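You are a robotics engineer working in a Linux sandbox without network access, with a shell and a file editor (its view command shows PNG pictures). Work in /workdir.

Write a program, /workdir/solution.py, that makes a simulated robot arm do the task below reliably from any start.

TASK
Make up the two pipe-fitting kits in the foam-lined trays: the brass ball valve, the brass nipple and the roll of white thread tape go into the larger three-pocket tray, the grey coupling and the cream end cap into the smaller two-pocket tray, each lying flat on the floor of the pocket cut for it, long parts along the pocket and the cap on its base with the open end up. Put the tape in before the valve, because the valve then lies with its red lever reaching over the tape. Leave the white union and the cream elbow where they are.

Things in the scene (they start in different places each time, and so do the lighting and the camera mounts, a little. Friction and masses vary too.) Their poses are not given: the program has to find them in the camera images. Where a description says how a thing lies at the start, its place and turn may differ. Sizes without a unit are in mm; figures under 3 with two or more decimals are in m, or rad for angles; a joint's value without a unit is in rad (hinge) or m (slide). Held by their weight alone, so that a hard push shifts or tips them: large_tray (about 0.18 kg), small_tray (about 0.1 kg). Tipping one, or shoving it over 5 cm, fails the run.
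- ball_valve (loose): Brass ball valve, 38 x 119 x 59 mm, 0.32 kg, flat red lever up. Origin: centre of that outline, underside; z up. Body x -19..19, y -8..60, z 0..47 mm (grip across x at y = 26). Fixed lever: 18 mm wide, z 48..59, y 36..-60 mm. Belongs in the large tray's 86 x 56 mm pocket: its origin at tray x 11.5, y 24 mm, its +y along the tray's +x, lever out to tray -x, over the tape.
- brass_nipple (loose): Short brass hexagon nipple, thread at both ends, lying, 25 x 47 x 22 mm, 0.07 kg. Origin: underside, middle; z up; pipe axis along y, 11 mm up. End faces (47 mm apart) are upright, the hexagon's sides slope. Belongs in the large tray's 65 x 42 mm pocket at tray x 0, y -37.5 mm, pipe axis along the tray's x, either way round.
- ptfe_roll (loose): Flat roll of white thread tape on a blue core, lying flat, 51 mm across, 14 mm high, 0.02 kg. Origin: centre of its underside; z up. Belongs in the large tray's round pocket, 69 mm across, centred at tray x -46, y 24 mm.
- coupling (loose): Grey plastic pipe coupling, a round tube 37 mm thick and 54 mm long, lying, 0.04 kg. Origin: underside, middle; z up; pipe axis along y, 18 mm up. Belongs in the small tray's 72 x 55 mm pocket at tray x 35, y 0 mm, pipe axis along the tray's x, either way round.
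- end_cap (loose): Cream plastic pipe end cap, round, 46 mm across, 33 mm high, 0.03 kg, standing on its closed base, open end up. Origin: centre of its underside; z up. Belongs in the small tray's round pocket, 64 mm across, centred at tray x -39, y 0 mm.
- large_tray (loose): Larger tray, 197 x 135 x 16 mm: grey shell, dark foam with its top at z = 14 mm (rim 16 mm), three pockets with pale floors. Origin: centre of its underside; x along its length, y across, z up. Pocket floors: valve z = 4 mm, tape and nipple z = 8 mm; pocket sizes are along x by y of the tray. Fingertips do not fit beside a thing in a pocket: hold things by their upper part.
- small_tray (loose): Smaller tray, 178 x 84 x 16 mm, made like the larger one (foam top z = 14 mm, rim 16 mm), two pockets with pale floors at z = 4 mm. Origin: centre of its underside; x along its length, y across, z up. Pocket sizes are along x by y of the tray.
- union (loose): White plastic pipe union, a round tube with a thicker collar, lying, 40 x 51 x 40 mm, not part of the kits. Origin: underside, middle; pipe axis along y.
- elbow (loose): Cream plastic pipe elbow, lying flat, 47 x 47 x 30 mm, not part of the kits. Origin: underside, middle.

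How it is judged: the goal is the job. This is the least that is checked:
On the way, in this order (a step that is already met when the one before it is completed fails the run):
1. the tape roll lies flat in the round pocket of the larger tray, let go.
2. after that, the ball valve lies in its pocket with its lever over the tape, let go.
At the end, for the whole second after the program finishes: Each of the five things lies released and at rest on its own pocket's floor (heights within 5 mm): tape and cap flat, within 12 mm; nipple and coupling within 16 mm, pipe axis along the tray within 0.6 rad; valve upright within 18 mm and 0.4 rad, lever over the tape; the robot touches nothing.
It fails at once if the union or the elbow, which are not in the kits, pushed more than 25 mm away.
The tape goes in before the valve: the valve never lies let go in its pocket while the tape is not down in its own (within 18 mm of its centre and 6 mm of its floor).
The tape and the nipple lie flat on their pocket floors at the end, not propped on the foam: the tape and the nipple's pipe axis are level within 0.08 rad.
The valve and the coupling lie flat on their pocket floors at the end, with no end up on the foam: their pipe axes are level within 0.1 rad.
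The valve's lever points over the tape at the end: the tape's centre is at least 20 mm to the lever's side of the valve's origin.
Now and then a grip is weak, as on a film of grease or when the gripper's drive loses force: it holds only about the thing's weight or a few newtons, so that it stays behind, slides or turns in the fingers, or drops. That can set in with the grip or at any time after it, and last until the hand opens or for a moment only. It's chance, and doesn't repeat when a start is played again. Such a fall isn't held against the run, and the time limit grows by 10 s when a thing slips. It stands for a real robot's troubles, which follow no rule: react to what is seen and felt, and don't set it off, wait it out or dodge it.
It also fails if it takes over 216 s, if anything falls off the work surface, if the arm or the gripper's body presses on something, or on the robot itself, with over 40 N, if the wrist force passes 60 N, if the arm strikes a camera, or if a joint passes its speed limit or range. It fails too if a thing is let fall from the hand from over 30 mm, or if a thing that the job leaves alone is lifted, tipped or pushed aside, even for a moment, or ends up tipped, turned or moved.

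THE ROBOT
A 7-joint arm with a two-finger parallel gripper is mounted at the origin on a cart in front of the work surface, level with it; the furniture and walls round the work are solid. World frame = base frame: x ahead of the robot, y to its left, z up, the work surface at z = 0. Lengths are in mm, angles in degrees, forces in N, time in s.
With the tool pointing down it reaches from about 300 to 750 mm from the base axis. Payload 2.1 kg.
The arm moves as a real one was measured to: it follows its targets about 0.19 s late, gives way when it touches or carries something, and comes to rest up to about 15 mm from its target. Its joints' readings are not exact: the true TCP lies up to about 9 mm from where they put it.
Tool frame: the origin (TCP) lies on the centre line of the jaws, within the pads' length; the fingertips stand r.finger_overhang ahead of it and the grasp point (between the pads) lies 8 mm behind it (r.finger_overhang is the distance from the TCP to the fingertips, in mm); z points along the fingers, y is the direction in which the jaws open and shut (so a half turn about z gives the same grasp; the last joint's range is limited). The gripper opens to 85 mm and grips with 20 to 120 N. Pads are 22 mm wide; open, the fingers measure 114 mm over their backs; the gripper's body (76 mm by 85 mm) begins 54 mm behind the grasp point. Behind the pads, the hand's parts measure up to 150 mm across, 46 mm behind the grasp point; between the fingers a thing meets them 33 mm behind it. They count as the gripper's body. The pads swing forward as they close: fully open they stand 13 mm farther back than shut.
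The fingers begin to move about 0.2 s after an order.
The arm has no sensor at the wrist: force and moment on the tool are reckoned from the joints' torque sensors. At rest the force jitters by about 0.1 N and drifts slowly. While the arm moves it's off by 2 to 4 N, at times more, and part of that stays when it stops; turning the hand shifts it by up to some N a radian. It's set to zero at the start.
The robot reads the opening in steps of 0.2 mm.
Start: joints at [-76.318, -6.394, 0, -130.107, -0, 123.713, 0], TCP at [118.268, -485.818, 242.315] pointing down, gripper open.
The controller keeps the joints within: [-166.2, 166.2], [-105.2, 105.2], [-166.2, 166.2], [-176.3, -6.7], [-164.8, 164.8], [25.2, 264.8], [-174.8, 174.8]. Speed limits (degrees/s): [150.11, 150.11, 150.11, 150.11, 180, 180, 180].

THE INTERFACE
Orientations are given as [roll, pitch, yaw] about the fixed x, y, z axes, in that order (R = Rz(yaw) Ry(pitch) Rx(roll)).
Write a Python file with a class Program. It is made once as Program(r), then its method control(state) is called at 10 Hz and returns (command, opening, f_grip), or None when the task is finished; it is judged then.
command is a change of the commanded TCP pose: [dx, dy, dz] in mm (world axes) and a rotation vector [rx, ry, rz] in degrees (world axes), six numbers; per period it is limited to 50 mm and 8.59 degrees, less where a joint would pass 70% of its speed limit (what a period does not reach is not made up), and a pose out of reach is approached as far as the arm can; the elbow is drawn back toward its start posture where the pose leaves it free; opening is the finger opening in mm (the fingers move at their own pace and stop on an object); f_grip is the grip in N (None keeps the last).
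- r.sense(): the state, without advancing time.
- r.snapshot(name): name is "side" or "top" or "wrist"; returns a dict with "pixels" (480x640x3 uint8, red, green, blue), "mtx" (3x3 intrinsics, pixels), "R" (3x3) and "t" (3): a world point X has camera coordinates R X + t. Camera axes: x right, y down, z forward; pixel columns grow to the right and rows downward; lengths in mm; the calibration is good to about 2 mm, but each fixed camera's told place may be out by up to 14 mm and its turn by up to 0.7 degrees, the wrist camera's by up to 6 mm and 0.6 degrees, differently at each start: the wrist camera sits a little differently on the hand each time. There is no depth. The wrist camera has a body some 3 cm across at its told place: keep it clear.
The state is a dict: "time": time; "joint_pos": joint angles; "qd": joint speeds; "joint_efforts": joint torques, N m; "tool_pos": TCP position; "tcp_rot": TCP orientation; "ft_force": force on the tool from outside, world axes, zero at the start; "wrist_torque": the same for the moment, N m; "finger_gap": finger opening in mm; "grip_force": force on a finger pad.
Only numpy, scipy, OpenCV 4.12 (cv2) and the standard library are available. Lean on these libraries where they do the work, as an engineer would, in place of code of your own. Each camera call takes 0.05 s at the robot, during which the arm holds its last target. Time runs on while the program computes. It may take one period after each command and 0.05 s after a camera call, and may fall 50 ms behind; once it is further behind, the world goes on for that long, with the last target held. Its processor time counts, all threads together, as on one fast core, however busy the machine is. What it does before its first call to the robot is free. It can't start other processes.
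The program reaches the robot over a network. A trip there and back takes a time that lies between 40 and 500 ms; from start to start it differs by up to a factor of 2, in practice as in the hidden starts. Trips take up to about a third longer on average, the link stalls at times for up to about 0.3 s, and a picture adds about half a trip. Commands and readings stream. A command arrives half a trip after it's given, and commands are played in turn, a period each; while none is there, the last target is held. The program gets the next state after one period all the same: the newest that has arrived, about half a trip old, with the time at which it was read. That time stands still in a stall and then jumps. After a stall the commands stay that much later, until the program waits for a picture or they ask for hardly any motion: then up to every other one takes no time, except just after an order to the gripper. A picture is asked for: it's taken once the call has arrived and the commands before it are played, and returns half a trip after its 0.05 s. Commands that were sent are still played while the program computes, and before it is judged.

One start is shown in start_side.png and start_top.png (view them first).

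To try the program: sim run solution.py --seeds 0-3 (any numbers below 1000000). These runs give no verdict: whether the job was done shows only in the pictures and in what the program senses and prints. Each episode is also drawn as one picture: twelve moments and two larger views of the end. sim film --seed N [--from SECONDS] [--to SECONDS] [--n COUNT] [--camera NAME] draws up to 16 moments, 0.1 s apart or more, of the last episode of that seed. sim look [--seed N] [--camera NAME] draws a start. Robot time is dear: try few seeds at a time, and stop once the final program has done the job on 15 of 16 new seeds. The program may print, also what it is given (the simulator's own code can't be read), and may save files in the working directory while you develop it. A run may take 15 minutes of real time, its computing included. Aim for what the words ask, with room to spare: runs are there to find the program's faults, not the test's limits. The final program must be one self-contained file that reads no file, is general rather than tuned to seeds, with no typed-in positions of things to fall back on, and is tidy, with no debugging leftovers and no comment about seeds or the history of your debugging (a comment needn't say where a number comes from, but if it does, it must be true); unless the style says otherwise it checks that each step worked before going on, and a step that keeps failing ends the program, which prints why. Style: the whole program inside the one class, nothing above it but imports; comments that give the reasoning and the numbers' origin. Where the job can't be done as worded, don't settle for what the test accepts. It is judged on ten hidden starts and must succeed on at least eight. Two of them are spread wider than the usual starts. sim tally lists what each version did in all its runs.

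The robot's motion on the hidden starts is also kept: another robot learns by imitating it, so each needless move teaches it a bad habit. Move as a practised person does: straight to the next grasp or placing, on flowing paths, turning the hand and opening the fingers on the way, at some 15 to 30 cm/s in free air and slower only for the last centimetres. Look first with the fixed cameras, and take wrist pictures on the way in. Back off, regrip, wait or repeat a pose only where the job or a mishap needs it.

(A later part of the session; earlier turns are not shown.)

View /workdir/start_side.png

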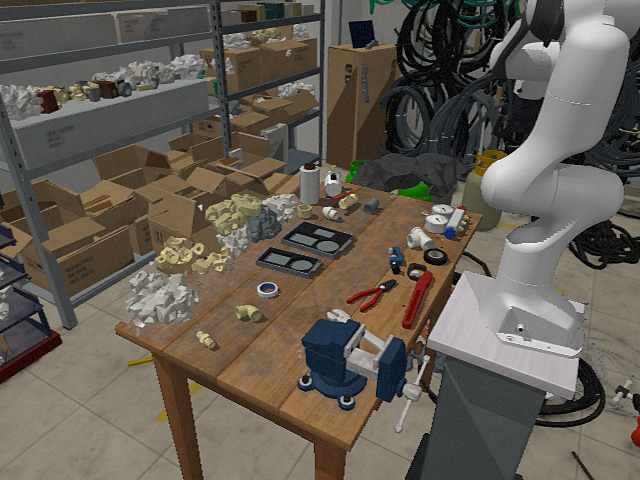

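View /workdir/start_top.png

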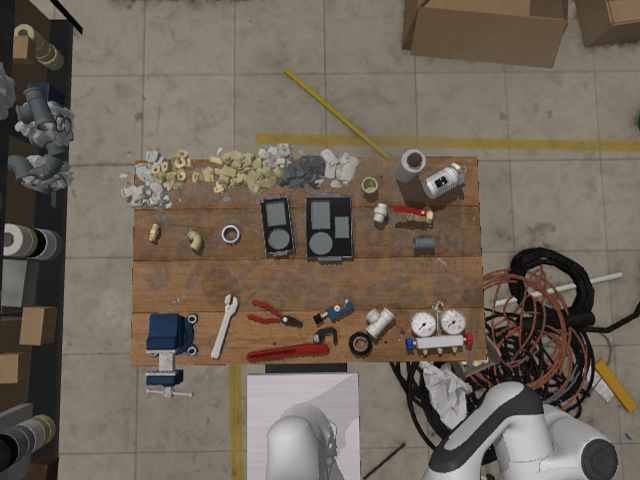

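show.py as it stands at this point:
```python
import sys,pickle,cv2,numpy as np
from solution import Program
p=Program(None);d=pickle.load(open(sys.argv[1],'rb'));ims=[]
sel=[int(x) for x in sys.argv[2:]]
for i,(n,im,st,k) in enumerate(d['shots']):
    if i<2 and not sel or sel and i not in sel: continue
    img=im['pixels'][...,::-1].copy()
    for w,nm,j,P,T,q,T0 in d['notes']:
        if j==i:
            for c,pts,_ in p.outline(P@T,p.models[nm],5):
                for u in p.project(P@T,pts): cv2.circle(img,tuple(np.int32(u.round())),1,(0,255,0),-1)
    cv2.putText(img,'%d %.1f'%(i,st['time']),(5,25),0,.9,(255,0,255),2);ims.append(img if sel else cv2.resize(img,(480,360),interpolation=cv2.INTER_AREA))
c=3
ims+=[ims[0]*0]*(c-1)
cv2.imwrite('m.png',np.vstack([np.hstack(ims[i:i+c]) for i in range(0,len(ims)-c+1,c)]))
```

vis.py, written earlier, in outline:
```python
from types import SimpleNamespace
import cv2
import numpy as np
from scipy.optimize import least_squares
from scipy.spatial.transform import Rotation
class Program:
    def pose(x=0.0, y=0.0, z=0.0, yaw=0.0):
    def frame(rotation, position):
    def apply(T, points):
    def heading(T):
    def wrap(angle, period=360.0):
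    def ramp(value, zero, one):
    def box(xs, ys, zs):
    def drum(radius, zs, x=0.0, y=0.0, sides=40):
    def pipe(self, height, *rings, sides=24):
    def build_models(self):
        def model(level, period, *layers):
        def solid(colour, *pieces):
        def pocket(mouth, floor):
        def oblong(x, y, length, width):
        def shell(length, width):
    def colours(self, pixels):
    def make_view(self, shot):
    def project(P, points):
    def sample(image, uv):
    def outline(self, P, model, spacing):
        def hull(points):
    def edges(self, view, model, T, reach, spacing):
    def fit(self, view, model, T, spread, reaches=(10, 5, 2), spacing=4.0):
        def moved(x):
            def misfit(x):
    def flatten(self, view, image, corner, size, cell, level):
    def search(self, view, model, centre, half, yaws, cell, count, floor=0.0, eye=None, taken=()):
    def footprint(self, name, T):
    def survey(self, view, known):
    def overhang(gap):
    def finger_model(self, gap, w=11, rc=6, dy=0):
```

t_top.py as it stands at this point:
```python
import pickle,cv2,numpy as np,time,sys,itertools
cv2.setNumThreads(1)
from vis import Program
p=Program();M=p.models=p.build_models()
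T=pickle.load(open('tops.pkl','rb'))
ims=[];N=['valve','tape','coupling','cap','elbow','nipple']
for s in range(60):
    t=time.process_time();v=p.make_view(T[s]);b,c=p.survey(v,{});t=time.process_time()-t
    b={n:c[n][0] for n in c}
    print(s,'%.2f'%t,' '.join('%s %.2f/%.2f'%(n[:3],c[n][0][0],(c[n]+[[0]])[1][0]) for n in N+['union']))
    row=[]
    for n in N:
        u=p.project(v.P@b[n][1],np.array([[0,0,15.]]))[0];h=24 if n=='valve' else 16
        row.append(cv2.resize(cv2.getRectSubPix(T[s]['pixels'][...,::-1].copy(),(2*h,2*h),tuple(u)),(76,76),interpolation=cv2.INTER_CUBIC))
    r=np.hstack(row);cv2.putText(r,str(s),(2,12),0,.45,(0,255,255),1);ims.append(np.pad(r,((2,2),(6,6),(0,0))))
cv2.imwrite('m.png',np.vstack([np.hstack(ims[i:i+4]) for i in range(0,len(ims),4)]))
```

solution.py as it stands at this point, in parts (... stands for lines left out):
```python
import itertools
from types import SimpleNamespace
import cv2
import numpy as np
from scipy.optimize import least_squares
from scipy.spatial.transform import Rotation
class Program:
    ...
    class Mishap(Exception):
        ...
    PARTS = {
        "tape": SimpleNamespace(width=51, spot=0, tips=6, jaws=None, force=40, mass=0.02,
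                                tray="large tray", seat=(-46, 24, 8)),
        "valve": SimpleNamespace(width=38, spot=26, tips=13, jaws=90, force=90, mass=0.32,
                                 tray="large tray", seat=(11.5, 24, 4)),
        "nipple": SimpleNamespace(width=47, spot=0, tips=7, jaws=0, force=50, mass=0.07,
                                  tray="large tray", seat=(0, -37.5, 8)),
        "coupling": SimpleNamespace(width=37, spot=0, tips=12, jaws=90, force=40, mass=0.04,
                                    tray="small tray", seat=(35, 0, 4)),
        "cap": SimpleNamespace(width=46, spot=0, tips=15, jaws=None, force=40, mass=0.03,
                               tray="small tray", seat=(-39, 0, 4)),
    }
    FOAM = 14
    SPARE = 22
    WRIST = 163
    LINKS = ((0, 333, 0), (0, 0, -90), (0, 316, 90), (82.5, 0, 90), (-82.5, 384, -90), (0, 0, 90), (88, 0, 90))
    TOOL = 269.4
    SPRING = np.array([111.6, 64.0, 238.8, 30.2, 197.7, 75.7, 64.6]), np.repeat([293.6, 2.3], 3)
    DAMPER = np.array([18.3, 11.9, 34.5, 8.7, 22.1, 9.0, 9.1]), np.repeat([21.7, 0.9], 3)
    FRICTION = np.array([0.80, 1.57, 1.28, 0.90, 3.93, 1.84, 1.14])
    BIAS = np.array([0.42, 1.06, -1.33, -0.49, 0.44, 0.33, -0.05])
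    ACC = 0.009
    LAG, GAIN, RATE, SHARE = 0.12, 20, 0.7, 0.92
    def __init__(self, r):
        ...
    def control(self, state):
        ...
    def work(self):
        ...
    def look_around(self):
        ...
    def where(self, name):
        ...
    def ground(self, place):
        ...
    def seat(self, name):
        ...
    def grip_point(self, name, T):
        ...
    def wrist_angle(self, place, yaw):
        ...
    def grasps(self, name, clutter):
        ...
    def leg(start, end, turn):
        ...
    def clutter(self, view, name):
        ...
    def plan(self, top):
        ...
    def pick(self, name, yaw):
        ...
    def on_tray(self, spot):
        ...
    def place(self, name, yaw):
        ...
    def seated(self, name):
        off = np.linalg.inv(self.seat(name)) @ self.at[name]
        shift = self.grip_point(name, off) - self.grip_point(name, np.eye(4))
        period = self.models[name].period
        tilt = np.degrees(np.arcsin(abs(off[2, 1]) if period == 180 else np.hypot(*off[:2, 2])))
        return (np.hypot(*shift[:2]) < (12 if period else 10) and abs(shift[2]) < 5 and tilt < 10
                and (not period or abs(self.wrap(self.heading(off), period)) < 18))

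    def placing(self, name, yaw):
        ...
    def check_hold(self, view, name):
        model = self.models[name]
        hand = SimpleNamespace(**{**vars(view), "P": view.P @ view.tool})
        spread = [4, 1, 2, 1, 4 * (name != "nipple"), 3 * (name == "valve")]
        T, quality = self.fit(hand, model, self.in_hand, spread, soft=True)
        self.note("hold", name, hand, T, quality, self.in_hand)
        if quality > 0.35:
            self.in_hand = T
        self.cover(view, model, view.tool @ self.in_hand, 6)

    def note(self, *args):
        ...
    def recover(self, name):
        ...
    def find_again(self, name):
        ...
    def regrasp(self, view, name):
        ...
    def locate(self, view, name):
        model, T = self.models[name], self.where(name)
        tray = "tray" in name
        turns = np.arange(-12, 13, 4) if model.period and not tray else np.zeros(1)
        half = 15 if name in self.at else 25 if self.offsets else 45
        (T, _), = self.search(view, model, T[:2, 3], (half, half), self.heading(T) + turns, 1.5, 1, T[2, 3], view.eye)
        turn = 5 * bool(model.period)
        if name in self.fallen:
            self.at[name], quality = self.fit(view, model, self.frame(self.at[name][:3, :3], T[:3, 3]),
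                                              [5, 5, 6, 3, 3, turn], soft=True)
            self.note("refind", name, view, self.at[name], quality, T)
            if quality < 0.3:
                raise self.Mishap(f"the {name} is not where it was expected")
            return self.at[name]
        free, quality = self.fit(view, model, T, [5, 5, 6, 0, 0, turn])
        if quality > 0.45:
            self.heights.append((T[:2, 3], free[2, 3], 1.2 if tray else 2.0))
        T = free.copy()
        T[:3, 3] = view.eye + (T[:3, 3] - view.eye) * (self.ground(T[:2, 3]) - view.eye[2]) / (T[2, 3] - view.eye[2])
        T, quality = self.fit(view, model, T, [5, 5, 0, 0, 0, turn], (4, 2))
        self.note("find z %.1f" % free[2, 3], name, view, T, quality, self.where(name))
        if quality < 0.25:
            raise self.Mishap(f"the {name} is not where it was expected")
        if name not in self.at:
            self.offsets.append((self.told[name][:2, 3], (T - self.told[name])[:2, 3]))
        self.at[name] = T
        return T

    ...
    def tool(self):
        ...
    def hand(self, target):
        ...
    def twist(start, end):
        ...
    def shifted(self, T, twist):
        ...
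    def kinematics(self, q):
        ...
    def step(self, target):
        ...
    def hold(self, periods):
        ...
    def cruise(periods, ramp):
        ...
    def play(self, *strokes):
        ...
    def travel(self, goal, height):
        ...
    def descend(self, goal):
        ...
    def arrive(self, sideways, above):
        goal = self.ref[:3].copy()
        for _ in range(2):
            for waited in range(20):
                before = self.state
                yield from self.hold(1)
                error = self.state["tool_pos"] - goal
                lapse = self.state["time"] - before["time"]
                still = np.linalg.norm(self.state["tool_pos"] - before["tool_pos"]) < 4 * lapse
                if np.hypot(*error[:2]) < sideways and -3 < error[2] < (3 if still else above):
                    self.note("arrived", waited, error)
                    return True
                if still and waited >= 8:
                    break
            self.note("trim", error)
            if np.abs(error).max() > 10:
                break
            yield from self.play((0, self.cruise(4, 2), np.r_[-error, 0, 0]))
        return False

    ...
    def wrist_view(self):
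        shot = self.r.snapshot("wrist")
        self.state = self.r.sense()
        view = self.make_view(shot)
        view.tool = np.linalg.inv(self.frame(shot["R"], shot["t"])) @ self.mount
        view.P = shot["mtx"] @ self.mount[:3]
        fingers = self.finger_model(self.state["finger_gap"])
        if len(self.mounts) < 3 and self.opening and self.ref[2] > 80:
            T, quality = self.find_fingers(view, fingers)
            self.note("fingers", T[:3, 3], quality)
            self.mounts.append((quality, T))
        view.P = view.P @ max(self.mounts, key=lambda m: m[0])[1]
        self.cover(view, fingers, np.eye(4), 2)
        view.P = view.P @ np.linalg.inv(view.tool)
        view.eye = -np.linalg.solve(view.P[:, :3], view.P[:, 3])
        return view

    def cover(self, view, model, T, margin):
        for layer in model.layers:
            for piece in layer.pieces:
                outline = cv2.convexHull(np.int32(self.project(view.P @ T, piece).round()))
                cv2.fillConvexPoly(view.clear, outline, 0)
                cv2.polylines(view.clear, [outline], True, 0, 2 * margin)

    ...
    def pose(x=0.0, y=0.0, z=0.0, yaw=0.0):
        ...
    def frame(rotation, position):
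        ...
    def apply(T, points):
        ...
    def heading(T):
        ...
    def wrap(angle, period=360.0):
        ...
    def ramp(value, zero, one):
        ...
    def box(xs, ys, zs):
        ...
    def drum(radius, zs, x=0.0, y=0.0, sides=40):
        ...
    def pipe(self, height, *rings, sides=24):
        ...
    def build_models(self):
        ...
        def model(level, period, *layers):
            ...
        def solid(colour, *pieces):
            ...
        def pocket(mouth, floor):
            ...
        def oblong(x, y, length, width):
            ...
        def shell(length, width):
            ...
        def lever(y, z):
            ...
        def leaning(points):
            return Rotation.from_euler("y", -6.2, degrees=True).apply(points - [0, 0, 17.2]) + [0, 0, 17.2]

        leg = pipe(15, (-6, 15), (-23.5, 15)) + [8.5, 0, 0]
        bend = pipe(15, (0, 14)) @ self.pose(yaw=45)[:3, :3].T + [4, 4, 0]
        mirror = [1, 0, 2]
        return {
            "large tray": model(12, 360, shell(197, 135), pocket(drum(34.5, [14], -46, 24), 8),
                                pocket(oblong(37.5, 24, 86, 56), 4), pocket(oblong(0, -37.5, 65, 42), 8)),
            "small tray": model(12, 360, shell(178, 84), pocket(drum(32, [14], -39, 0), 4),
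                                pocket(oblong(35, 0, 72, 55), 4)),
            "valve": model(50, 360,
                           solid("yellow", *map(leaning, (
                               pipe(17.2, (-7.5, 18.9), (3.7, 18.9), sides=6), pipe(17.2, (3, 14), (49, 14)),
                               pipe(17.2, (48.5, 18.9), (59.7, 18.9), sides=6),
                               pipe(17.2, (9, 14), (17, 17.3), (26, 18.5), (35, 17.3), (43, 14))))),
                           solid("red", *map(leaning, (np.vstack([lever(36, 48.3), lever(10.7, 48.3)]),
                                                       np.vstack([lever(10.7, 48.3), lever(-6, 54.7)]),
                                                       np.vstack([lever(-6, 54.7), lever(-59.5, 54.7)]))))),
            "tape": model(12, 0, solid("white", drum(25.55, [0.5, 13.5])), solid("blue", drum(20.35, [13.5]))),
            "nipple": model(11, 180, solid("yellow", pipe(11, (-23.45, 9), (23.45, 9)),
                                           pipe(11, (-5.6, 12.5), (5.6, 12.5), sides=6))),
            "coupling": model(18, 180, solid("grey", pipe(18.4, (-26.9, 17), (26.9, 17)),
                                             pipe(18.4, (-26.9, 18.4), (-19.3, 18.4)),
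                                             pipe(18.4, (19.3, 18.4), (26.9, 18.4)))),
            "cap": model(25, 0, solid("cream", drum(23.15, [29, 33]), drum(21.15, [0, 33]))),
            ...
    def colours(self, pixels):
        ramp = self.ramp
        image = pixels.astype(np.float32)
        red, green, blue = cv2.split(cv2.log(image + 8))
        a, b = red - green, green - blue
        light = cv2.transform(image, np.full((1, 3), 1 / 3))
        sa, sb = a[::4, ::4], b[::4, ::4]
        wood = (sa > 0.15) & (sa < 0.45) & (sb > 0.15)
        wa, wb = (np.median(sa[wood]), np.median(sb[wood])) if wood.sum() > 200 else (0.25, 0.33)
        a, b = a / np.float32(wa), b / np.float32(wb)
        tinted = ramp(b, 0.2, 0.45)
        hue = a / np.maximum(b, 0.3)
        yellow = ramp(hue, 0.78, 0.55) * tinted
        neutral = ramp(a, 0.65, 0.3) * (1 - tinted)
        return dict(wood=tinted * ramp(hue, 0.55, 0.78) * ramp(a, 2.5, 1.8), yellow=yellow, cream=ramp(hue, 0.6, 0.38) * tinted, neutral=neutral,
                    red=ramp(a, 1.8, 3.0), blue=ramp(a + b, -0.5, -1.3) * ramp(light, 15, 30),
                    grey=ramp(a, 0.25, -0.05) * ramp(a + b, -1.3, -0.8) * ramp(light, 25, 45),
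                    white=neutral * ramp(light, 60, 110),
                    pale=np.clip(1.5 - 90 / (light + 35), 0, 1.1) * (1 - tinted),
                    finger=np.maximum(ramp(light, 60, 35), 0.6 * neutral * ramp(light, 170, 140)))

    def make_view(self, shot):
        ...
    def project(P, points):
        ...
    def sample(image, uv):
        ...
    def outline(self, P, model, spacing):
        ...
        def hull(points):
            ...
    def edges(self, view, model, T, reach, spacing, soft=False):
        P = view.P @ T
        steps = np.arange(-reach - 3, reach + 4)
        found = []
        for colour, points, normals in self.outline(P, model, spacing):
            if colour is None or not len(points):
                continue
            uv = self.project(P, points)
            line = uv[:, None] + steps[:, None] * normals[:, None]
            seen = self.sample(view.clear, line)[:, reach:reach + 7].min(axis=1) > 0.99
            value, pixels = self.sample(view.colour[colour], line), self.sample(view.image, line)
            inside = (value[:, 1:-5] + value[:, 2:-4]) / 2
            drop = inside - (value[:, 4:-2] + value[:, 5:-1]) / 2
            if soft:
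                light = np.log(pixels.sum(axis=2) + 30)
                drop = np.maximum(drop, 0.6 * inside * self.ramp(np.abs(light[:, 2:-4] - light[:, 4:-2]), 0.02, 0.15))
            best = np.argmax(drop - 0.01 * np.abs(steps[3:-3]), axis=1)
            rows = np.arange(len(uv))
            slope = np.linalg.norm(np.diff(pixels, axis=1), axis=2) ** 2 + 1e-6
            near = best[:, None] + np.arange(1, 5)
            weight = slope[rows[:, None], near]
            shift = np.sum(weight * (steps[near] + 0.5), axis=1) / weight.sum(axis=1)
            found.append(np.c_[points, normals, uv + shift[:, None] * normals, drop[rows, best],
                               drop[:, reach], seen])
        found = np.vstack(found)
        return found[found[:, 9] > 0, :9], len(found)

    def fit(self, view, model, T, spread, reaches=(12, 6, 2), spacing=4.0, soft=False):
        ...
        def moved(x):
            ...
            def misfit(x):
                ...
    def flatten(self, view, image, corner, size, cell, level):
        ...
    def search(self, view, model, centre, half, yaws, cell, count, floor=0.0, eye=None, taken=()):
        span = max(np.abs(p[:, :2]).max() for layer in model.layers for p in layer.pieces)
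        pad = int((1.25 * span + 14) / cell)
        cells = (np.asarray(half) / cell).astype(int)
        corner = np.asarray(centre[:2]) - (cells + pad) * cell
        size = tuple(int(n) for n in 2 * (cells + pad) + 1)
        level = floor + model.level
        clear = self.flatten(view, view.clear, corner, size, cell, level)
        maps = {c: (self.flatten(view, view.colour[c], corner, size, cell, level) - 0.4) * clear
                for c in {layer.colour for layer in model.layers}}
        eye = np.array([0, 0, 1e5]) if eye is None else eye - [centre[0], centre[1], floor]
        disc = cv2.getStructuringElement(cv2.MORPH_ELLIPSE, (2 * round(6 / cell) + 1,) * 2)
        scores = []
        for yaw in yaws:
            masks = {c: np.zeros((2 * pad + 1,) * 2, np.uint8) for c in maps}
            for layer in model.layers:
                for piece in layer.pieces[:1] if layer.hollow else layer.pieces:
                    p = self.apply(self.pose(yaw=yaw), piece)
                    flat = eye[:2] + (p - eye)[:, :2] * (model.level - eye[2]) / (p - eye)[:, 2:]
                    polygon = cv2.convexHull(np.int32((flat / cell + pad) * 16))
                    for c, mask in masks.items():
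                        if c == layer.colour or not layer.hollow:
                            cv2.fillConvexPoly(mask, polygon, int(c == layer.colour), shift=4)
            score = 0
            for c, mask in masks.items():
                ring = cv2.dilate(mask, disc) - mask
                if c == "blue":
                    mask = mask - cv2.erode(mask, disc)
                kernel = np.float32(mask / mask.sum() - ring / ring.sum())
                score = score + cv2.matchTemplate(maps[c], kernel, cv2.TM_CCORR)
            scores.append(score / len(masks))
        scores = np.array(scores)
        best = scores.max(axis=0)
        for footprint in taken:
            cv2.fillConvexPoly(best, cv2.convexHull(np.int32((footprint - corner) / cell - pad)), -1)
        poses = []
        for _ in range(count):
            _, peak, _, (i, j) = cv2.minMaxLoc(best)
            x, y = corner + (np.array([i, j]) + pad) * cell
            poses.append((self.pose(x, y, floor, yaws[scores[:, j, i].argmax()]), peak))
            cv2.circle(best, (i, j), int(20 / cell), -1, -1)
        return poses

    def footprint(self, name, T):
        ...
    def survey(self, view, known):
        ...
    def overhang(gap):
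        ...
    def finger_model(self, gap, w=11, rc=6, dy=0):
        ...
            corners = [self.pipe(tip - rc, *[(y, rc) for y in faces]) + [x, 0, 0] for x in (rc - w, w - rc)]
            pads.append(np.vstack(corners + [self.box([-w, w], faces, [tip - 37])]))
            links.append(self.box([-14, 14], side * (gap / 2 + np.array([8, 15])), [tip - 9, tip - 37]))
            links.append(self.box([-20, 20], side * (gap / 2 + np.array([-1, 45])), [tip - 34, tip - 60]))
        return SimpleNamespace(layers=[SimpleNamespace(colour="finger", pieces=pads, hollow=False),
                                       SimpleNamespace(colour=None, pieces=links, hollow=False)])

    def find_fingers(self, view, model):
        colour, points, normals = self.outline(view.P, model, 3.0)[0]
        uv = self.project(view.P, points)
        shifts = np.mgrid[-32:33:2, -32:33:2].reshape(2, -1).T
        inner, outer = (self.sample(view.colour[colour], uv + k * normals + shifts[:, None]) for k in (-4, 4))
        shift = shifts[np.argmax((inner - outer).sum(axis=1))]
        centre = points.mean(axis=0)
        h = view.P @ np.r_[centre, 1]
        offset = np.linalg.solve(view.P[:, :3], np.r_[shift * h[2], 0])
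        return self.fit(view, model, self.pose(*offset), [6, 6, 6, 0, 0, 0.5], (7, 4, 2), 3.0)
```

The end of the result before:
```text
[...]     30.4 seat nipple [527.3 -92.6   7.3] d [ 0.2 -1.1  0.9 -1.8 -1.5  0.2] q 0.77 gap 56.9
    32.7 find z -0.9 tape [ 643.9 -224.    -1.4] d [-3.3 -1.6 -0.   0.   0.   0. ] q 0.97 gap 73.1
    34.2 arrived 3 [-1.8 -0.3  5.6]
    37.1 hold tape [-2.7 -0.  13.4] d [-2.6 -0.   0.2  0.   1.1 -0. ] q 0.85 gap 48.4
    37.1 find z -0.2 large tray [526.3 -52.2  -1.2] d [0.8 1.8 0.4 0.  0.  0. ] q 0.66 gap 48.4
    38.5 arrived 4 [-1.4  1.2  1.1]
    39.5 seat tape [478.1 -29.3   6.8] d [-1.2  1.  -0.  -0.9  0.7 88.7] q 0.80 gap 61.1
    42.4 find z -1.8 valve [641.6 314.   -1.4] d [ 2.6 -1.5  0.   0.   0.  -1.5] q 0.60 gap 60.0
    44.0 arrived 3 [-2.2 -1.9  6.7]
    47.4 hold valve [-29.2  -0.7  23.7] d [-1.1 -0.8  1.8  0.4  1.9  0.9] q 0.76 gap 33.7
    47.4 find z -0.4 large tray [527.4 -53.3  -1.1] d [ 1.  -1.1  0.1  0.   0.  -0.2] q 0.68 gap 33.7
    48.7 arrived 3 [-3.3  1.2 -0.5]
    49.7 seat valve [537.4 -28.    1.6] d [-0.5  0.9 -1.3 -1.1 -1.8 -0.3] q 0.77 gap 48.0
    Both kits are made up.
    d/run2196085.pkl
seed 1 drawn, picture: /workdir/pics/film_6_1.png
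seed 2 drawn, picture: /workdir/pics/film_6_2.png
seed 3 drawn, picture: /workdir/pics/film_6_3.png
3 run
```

```bash
cd /workdir; python3 show.py d/run2196568.pkl 9 11 12 13 14 15; cp m.png m0.png; python3 show.py d/run2196073.pkl 14 15 16
```

View /workdir/m0.png

View /workdir/m.png

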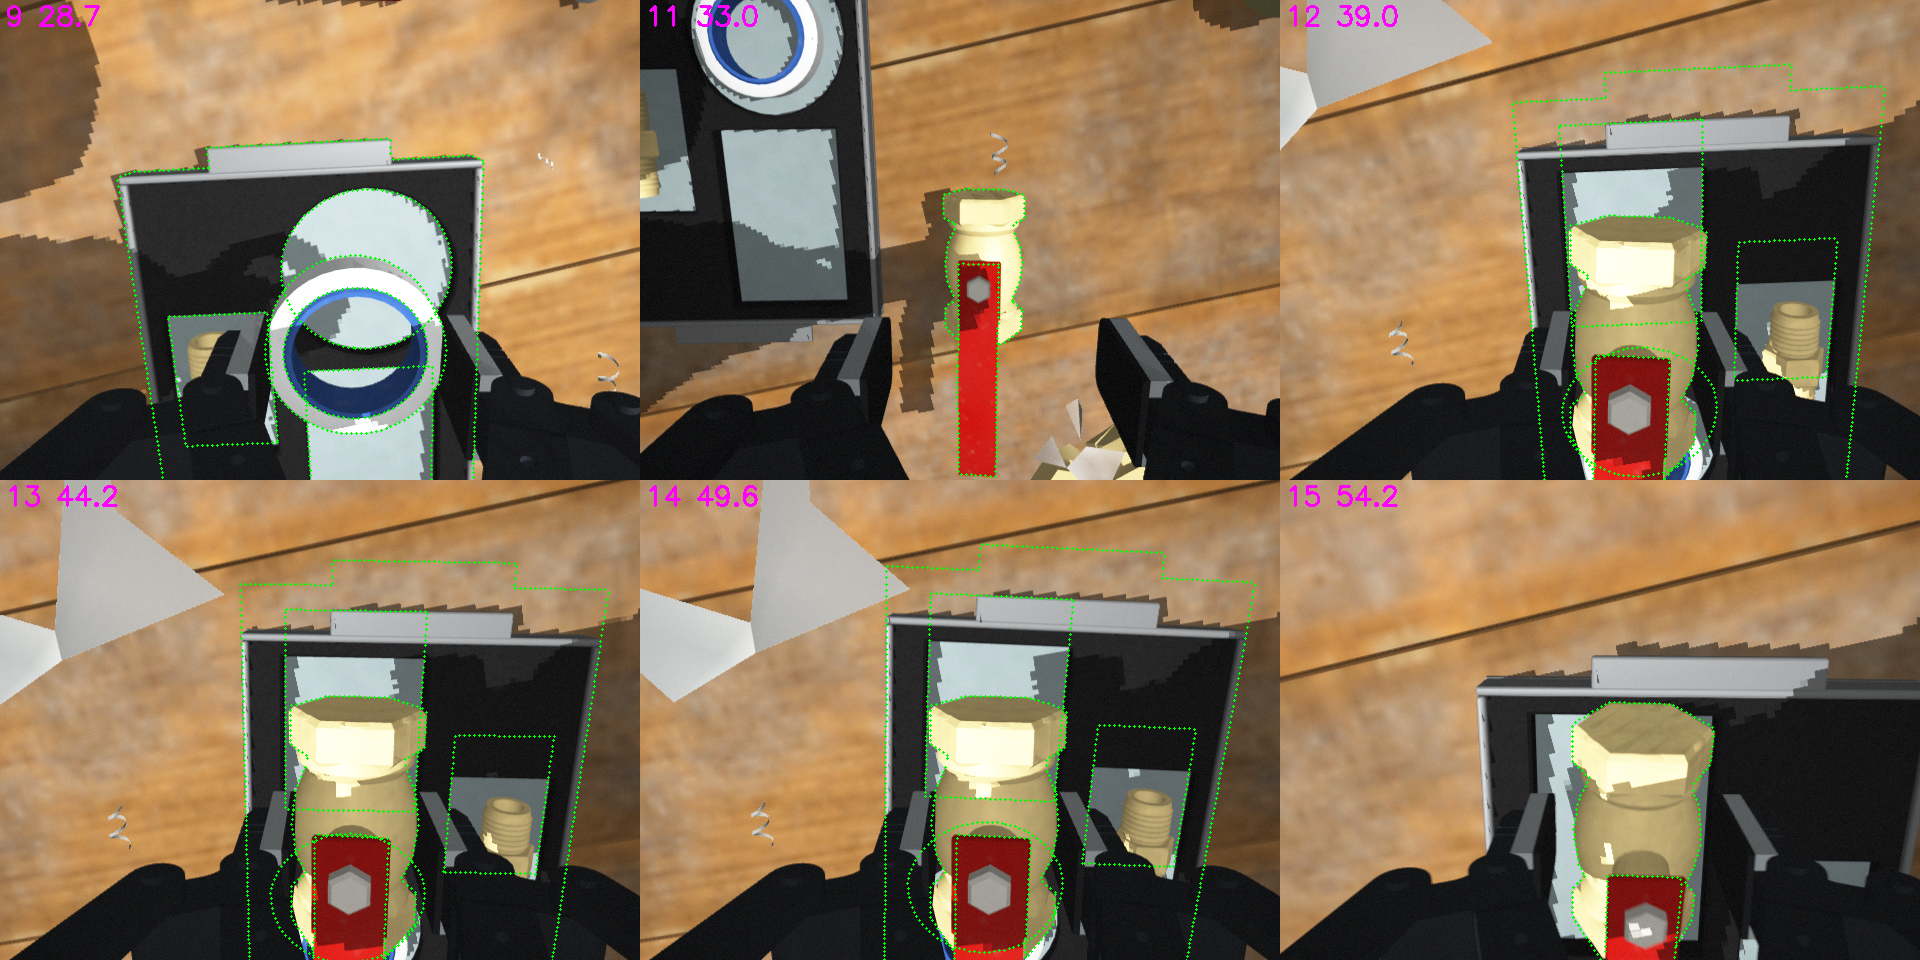

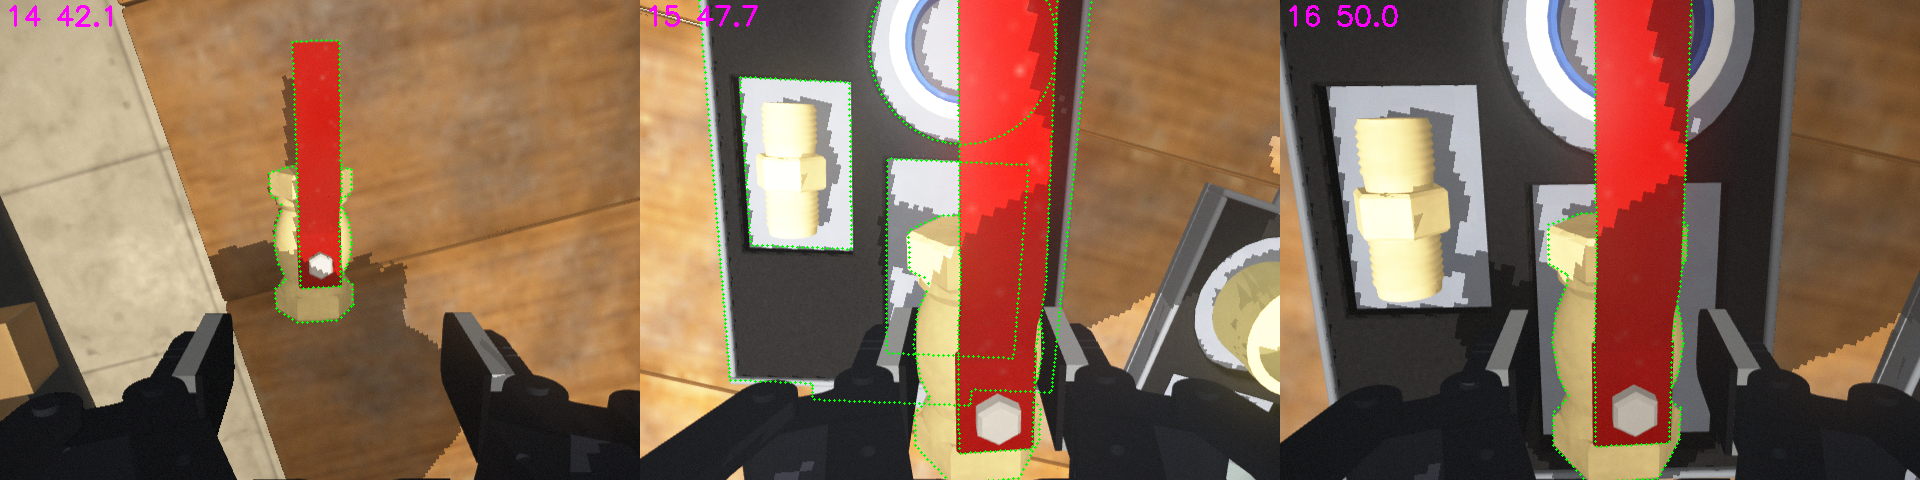

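```bash
cd /workdir; python3 - <<'E'
s=open('solution.py').read()
def rep(a,b,new):
    global s
    i=s.index(a);j=s.index(b,i) if b else len(s);s=s[:i]+new+s[j:]
def sub(a,b):
    global s
    assert a in s,a
    s=s.replace(a,b)
rep("    def find_fingers",None,'''    def scan(self, view, model, poses, shifts):
        best = (-np.inf, None)
        for T in poses:
            score, seen, count = 0, 0, 0
            for colour, points, normals in self.outline(view.P @ T, model, 8.0):
                if colour and len(points):
                    h = np.float32(self.apply(view.P @ T, points)) + np.float32(shifts @ view.P[:, :3].T)[:, None]
                    uv, probe = h[..., :2] / h[..., 2:], np.float32(3 * normals)
                    clear = self.sample(view.clear, uv)
                    drop = self.sample(view.colour[colour], uv - probe) - self.sample(view.colour[colour], uv + probe)
                    score, seen, count = score + (drop * clear).sum(axis=1), seen + clear.sum(axis=1), count + len(points)
            score = score / (seen + 0.25 * count)
            if score.max() > best[0]:
                best = (score.max(), self.pose(*shifts[score.argmax()]) @ T)
        return best[1]
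''')
sub("            T, quality = self.find_fingers(view, fingers)\n","""            span = np.arange(-8, 8.1, 0.8)
            T = self.scan(view, fingers, [np.eye(4)], self.box(span, span, [-5, -2.5, 0, 2.5, 5]))
            T, quality = self.fit(view, fingers, T, [3, 3, 3, 0, 0, 0.5], (7, 4, 2), 3.0)
""")
rep("        turns = np.arange(-12","        turn = 5",'''        turns = [0] if not model.period else [-1.5, 0, 1.5] if tray else range(-12, 13, 4)
        half = 12 if name in self.at else 24 if self.offsets else 44
        span = np.arange(-half, half + 1, 2.0)
        T = self.scan(view, model, [T @ self.pose(yaw=turn) for turn in turns], self.box(span, span, [0]))
''')
sub("self.frame(self.at[name][:3, :3], T[:3, 3]),\n                                              ","T, ")
sub('''        self.note("hold", name, hand''','''        pivot = np.array([0, 0, self.overhang(self.PARTS[name].width) - 5])
        swings = [0] if name == "nipple" else range(-48, 49, 8)
        turned = [self.pose(*pivot) @ self.shifted(np.eye(4), [0, 0, 0, 0, swing, 0]) @ self.pose(*-pivot) @ self.in_hand
                  for swing in swings]
        other = self.scan(hand, model, turned, self.box(np.arange(-15, 16, 1.5), [0], np.arange(-3, 13, 3)))
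        other, rival = self.fit(hand, model, other, spread, soft=True)
        if rival > quality + 0.05:
            T, quality = other, rival
        self.note("hold", name, hand''')
sub('''            if np.abs(error).max() > 10:
''','''            if np.abs(error).max() > 10 or (self.held and error[2] > 3):
''')
open('solution.py','w').write(s)
E
cat > replay.py <<'E'
import sys,pickle,time,cv2,numpy as np
from solution import Program
cv2.setNumThreads(1)
np.set_printoptions(precision=1,suppress=True,linewidth=200)
rg=np.random.default_rng(0)
for f in sys.argv[1:]:
    d=pickle.load(open(f,'rb'));p=Program(None);sh=d['shots'];p.state=sh[1][2];p.mount=p.frame(sh[1][1]['R'],sh[1][1]['t'])@p.tool();p.mounts=d['mounts']*3;p.ref=np.zeros(5);p.fallen=set()
    class R:
        snapshot=lambda s,n:sh[j][1]
        sense=lambda s:sh[j][2]
    p.r=R();last=None;tr={}
    for w,n,j,P,T,q,T0 in d['notes']:
        if j!=last: v=p.wrist_view();last=j
        out=[];t=time.process_time()
        if w=='hold':
            for k in range(4):
                p.in_hand=p.shifted(T,np.array([8,0,-2,0,20*(n!='nipple'),0])*rg.uniform(-1,1,6)*(k>0));v.clear=p.wrist_view().clear;p.check_hold(v,n);out.append(p.twist(T,p.in_hand)[[0,2,4]])
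        elif w[:4]=='find':
            for k in range(4):
                p.at={};p.offsets=[np.zeros((2,2))];p.heights=[(T[:2,3],T[2,3],.5)];p.told={n:p.shifted(T,np.array([18,18,0,0,0,2 if 'tray' in n else 8])*rg.uniform(-1,1,6))}
                try: out.append(p.twist(T,p.locate(v,n))[[0,1,5 if p.models[n].period else 2]])
                except p.Mishap: out.append(np.array([99.]*3))
        else: continue
        print(f[-9:-4],j,w[:4],n.ljust(11),*out,'%.3f'%((time.process_time()-t)/4),'<<<' if np.abs(out).max()>3 else '')
E
OMP_NUM_THREADS=1 python3 replay.py d/run2196*.pkl
```

```bash
cd /workdir; sed -i 's/,14):/,24):/' fitarm.py; cp arm.npy arm_old.npy; time OMP_NUM_THREADS=1 python3 fitarm.py d/run2187942.pkl d/run2196073.pkl d/run2196085.pkl
```

```text
96073 2 find coupling    [-0.  0.  0.] [-0.   0.   0.1] [-0.  0.  0.] [-0.  0.  0.] 0.050 
96073 3 hold coupling    [0.1 0.2 0. ] [0.2 0.3 0.3] [0.1 0.2 0. ] [0.1 0.2 0.1] 0.078 
96073 3 find small tray  [ 0.1 -0.   0. ] [ 0.1 -0.   0. ] [ 0.1 -0.   0. ] [ 0.1 -0.   0. ] 0.090 
96073 5 find cap         [-0.  -0.   0.1] [-0.  -0.   0.1] [-0.  -0.   0.1] [-0.  -0.   0.1] 0.022 
96073 6 hold cap         [0.1 0.1 0.1] [ 0.1  0.4 -0.4] [0.1 0.2 0.1] [-0.6 -3.9  6.6] 0.073 <<<
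96073 6 find small tray  [ 0. -0. -0.] [ 0. -0. -0.] [ 0. -0. -0.] [ 0. -0. -0.] 0.085 
96073 8 find nipple      [ 0. -0. -0.] [ 0. -0. -0.] [ 0. -0. -0.] [ 0. -0. -0.] 0.040 
96073 9 hold nipple      [-0.1 -0.1 -0. ] [-0. -0. -0.] [-0.  0. -0.] [-0.  -0.1 -0. ] 0.057 
96073 9 find large tray  [ 0. -0.  0.] [ 0. -0.  0.] [ 0. -0.  0.] [ 0. -0.  0.] 0.109 
96073 11 find tape        [-0. -0.  0.] [-0.  0.  0.] [ 0. -0.  0.] [-0.  0.  0.] 0.026 
96073 12 hold tape        [-0. -0. -0.] [0. 0. 0.] [0.  0.1 0.1] [0.  0.1 0. ] 0.088 
96073 12 find large tray  [ 0.  0. -0.] [ 0.  0. -0.] [ 0.  0. -0.] [ 0.  0. -0.] 0.127 
96073 14 find valve       [-0.  0. -0.] [-0.  0. -0.] [-0.  0. -0.] [-0.  0. -0.] 0.091 
96073 15 hold valve       [-0. -0.  0.] [-0.  0. -0.] [ 0.  0. -0.] [ 0.  0. -0.] 0.130 
96073 15 find large tray  [-0.1  0.1  0.1] [-0.1  0.1  0.1] [-0.1  0.1  0.1] [-0.1  0.1  0.1] 0.114 
96085 2 find cap         [0. 0. 0.] [-0.  0.  0.] [ 0. -0. -0.] [-0.  0. -0.] 0.022 
96085 3 hold cap         [0. 0. 0.] [-0.1 -0.4  0.7] [-0.  -0.1  0.2] [-0.  -0.1  0.2] 0.068 
96085 3 find small tray  [-0.  0. -0.] [-0.  0.  0.] [-0.  0.  0.] [-0. -0. -0.] 0.079 
96085 5 find coupling    [-0.  0. -0.] [-0.  0.  0.] [-0.  0.  0.] [-0.  0.  0.] 0.041 
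96085 6 hold coupling    [-0. -0. -0.] [-0.1  0.  -0.3] [ 0.  0. -0.] [-0.  -0.  -0.1] 0.068 
96085 6 find small tray  [ 0. -0. -0.] [ 0. -0. -0.] [ 0. -0. -0.] [ 0. -0. -0.] 0.087 
96085 8 find nipple      [-0. -0.  0.] [-0. -0.  0.] [-0. -0.  0.] [-0. -0.  0.] 0.033 
96085 9 hold nipple      [ 0.  0. -0.] [-0. -0. -0.] [ 0.   0.1 -0. ] [-0.1 -0.2 -0. ] 0.046 
96085 9 find large tray  [-0.  0. -0.] [-0.  0. -0.] [-0.  0. -0.] [-0.  0. -0.] 0.122 
96085 11 find tape        [-0.  0.  0.] [0. 0. 0.] [0. 0. 0.] [0. 0. 0.] 0.046 
96085 12 hold tape        [-0. -0. -0.] [0. 0. 0.] [0.1 0.1 0.1] [-0. -0. -0.] 0.094 
96085 12 find large tray  [0. 0. 0.] [0. 0. 0.] [0. 0. 0.] [0. 0. 0.] 0.105 
96085 14 find valve       [0. 0. 0.] [0. 0. 0.] [ 0.  0. -0.] [ 0.  0. -0.] 0.078 
96085 15 hold valve       [0. 0. 0.] [ 0.  0. -0.] [ 0. -0.  0.] [-0. -0.  0.] 0.120 
96085 15 find large tray  [ 0.  0. -0.] [ 0.  0. -0.] [ 0.  0. -0.] [ 0.  0. -0.] 0.112 
96568 2 find nipple      [0.  0.1 0.2] [0.  0.1 0.2] [0.  0.1 0.2] [0.  0.1 0.2] 0.032 
96568 3 hold nipple      [-0.1 -0.1 -0. ] [-0.2 -0.3  0. ] [-0.2 -0.4  0. ] [-0.1  0.  -0. ] 0.045 
96568 3 find large tray  [-0.1  0.1  0.1] [-0.1  0.1  0.1] [-0.1  0.1  0.1] [-0.1  0.1  0.1] 0.115 
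96568 5 find coupling    [0.  0.1 0.1] [0.  0.1 0.1] [0.  0.1 0.1] [0.  0.1 0.1] 0.039 
96568 6 hold coupling    [-0.2 -0.1 -0.1] [-0.3 -0.1 -0.9] [-0.2 -0.1 -0. ] [-0.3 -0.1 -0.5] 0.066 
96568 6 find small tray  [-0.1 -0.   0. ] [-0.1 -0.   0. ] [-0.1 -0.   0. ] [-0.1 -0.   0. ] 0.076 
96568 8 find tape        [-0. -0.  0.] [ 0. -0.  0.] [ 0. -0.  0.] [-0. -0.  0.] 0.023 
96568 9 hold tape        [0. 0. 0.] [-0. -0. -0.] [0. 0. 0.] [-0.  0. -0.] 0.073 
96568 9 find large tray  [ 0.  0. -0.] [ 0.  0. -0.] [ 0.  0. -0.] [ 0.  0. -0.] 0.097 
96568 11 find valve       [-0. -0. -0.] [-0. -0. -0.] [-0. -0. -0.] [-0. -0. -0.] 0.072 
96568 12 hold valve       [ 0.1 -0.1  0.2] [0.2 0.3 0.1] [0.2 0.6 0. ] [ 0.1 -0.1  0.2] 0.111 
96568 12 find large tray  [-17.4   3.5  -0. ] [-17.4   3.5  -0. ] [-17.4   3.5  -0. ] [-17.4   3.5  -0. ] 0.099 <<<
96568 13 hold valve       [-0. -0. -0.] [-0.  -0.1  0. ] [-1.2  0.4 -4.8] [0. 0. 0.] 0.146 <<<
96568 13 find large tray  [ 0. -0.  0.] [ 0.  0. -0.] [-17.3   3.8  -0.1] [-17.3   3.8  -0.1] 0.121 <<<
96568 14 hold valve       [ 0.   0.1 -0. ] [-0.2 -1.2  0.4] [-0.8  0.5 -3.4] [-0. -0.  0.] 0.114 <<<
96568 14 find large tray  [-17.3   4.   -0.1] [-17.3   4.   -0.1] [-17.3   4.   -0.1] [-17.3   4.   -0.1] 0.100 <<<
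96568 16 find cap         [0. 0. 0.] [0. 0. 0.] [ 0. -0.  0.] [0. 0. 0.] 0.019 
96568 17 hold cap         [-0.  0. -0.] [-0.8 -5.   8.5] [-0.  -0.1  0.1] [-0.  -0.2  0.3] 0.061 <<<
96568 17 find small tray  [ 0. -0. -0.] [ 0. -0. -0.] [ 0. -0. -0.] [ 0. -0. -0.] 0.081
```

```text
32
Kq [128.116  60.298 229.031  24.844 202.982  78.622  68.067]
Kx [298.589   2.944]
Dq [18.17  10.947 27.708  7.893 18.57   9.652  8.622]
Dx [21.938  0.674]
f [0.939 1.457 1.374 0.769 4.334 1.812 1.154]
b [ 0.339  1.072 -1.259 -0.593  0.878  0.241 -0.099]
ms 0.9759327046150179
arm 0.5613280845996502
lag [0.476 0.434 0.495]
rms [0.926 2.3   0.753 0.414 0.162 0.396 0.222 0.302 0.203 0.334] med [0.536 0.598 0.369 0.175 0.06  0.16  0.084 0.142 0.144 0.205]

real	0m34.453s
user	0m33.572s
sys	0m0.852s
```

```bash
cd /workdir; python3 - <<'E'
s=open('solution.py').read()
def rep(a,b,new):
    global s
    i=s.index(a);j=s.index(b,i) if b else len(s);s=s[:i]+new+s[j:]
def sub(a,b):
    global s
    assert a in s,a
    s=s.replace(a,b)
rep("    SPRING =","    ACC =",'''    SPRING = np.array([128, 60, 229, 25, 203, 79, 68.0]), np.repeat([299, 3.0], 3)
    DAMPER = np.array([18.2, 10.9, 27.7, 7.9, 18.6, 9.7, 8.6]), np.repeat([22, 0.7], 3)
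    FRICTION = np.array([0.94, 1.46, 1.37, 0.77, 4.3, 1.81, 1.15])
    BIAS = np.array([0.34, 1.07, -1.26, -0.59, 0.88, 0.24, -0.1])
''')
sub("0.7, 0.92","0.7, 0.95")
sub("drum(21.15, [0, 33]))),","drum(21.15, [0, 33])),\n                         solid(\"shade\", drum(18.4, [33]))),")
sub("yellow=yellow,","shade=-4 * green, yellow=yellow,")
sub("            drop = inside - (value[:, 4:-2] + value[:, 5:-1]) / 2\n            if soft:","            drop = np.clip(inside - (value[:, 4:-2] + value[:, 5:-1]) / 2, -1, 1)\n            if soft and colour != \"shade\":")
sub("(drop * clear).sum","(np.clip(drop, -1, 1) * clear).sum")
sub("for c in {layer.colour for layer in model.layers}}","for c in {layer.colour for layer in layers}}")
sub("        span = max(np.abs(p[:, :2])","        layers = [layer for layer in model.layers if layer.colour != \"shade\"]\n        span = max(np.abs(p[:, :2])")
sub("            for layer in model.layers:\n                for piece in layer.pieces[:1]","            for layer in layers:\n                for piece in layer.pieces[:1]")
rep("        pivot = np.array","        self.note(\"hold\"",'''        if quality < 0.65:
            pivot = np.array([0, 0, self.overhang(self.PARTS[name].width) - 5])
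            turned = [self.pose(*pivot) @ self.shifted(np.eye(4), [0, 0, 0, 0, swing, 0]) @ self.pose(*-pivot) @ self.in_hand
                      for swing in ([0] if name == "nipple" else range(-48, 49, 8))]
            other = self.scan(hand, model, turned, self.box(np.arange(-15, 16, 1.5), [0], np.arange(-3, 13, 3)))
            other, rival = self.fit(hand, model, other, spread, soft=True)
            if rival > quality + 0.05:
                T, quality = other, rival
''')
sub("and tilt < 10","and tilt < 7")
open('solution.py','w').write(s)
s=open('t_top.py').read().replace("from vis import","from solution import").replace("Program()","Program(None)")
open('t_top.py','w').write(s)
E
OMP_NUM_THREADS=1 python3 t_top.py | awk '{print $1,$9,$10,$13,$14}' | paste - - -
cat > capr.py <<'E'
import sys,pickle,numpy as np
from solution import Program
p=Program(None)
for r in (17.8,18.2,18.6,19):
  p.models['cap'].layers[1].pieces=[p.drum(r,[33])];o=[]
  for f in sys.argv[1:]:
    d=pickle.load(open(f,'rb'))
    for w,n,j,P,T,q,T0 in d['notes']:
      if n=='cap' and w[:4]=='find':
        v=p.make_view(d['shots'][j][1]);v.P=P;e,_=p.edges(v,p.models['cap'],T,3,4);e=e[(np.hypot(e[:,0],e[:,1])<20)&(e[:,7]>.5)]
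        o.append((len(e),np.median(np.sum((p.project(P@T,e[:,:3])-e[:,5:7])*e[:,3:5],1)).round(2).item()))
  print(r,o)
E
python3 capr.py d/run*.pkl
```

```text
0 cap 1.26/0.55 nip 1.70/0.58	1 cap 1.23/0.50 nip 1.67/0.57	2 cap 1.58/0.50 nip 1.56/0.59
3 cap 1.25/0.51 nip 1.70/0.56	4 cap 1.38/0.55 nip 1.73/0.51	5 cap 1.31/0.47 nip 1.48/0.54
6 cap 1.21/0.48 nip 1.38/0.73	7 cap 1.27/0.52 nip 1.76/0.61	8 cap 1.29/0.48 nip 1.50/0.56
9 cap 1.40/0.49 nip 1.64/0.51	10 cap 1.40/0.52 nip 1.59/0.51	11 cap 1.52/0.51 nip 1.69/0.50
12 cap 1.38/0.49 nip 1.55/0.61	13 cap 1.38/0.56 nip 1.62/0.56	14 cap 1.38/0.52 nip 1.57/0.45
15 cap 1.31/0.48 nip 1.58/0.53	16 cap 1.35/0.49 nip 1.68/0.59	17 cap 1.14/0.42 nip 1.43/0.43
18 cap 1.09/0.50 nip 1.62/0.40	19 cap 1.20/0.51 nip 1.65/0.52	20 cap 1.41/0.57 nip 1.68/0.59
21 cap 1.33/0.50 nip 1.67/0.54	22 cap 1.37/0.46 nip 1.58/0.56	23 cap 1.64/0.53 nip 1.49/0.68
24 cap 1.40/0.50 nip 1.41/0.55	25 cap 1.19/0.48 nip 1.66/0.57	26 cap 1.08/0.53 nip 1.56/0.58
27 cap 1.40/0.50 nip 1.62/0.61	28 cap 1.48/0.49 nip 1.68/0.60	29 cap 1.19/0.51 nip 1.61/0.50
30 cap 1.54/0.50 nip 1.63/0.50	31 cap 1.35/0.48 nip 1.55/0.74	32 cap 1.21/0.49 nip 1.52/0.53
33 cap 1.54/0.47 nip 1.67/0.48	34 cap 1.40/0.52 nip 1.51/0.51	35 cap 0.50/0.47 nip 1.72/0.98
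36 cap 1.37/0.43 nip 1.53/0.80	37 cap 1.29/0.47 nip 1.72/1.01	38 cap 1.40/0.53 nip 1.64/0.51
39 cap 1.32/0.52 nip 1.69/0.56	40 cap 1.24/0.53 nip 1.66/0.47	41 cap 1.26/0.48 nip 1.60/0.46
42 cap 1.33/0.49 nip 1.68/0.56	43 cap 1.12/0.49 nip 1.56/0.54	44 cap 1.52/0.50 nip 1.54/0.57
45 cap 1.51/0.45 nip 1.64/0.48	46 cap 1.29/0.48 nip 1.52/0.52	47 cap 1.30/0.52 nip 1.65/0.59
48 cap 1.34/0.40 nip 1.50/0.43	49 cap 1.28/0.53 nip 1.66/0.60	50 cap 0.51/0.37 nip 1.08/0.71
51 cap 1.32/0.53 nip 1.64/0.49	52 cap 1.70/0.67 nip 1.63/0.53	53 cap 1.39/0.50 nip 1.61/0.52
54 cap 1.24/0.49 nip 1.63/0.51	55 cap 1.23/0.48 nip 1.72/0.57	56 cap 1.46/0.51 nip 1.74/0.55
57 cap 1.23/0.55 nip 1.62/0.57	58 cap 1.41/0.55 nip 1.54/0.54	59 cap 1.27/0.53 nip 1.61/0.59
17.8 [(28, -1.7), (42, -2.23), (7, -2.18), (50, -1.44)]
18.2 [(29, -0.8), (42, -1.33), (6, -1.21), (50, -0.9)]
18.6 [(25, 0.1), (44, -0.4), (4, -0.4), (51, 0.02)]
19 [(24, 0.96), (44, 0.49), (4, 0.62), (53, 0.88)]
```

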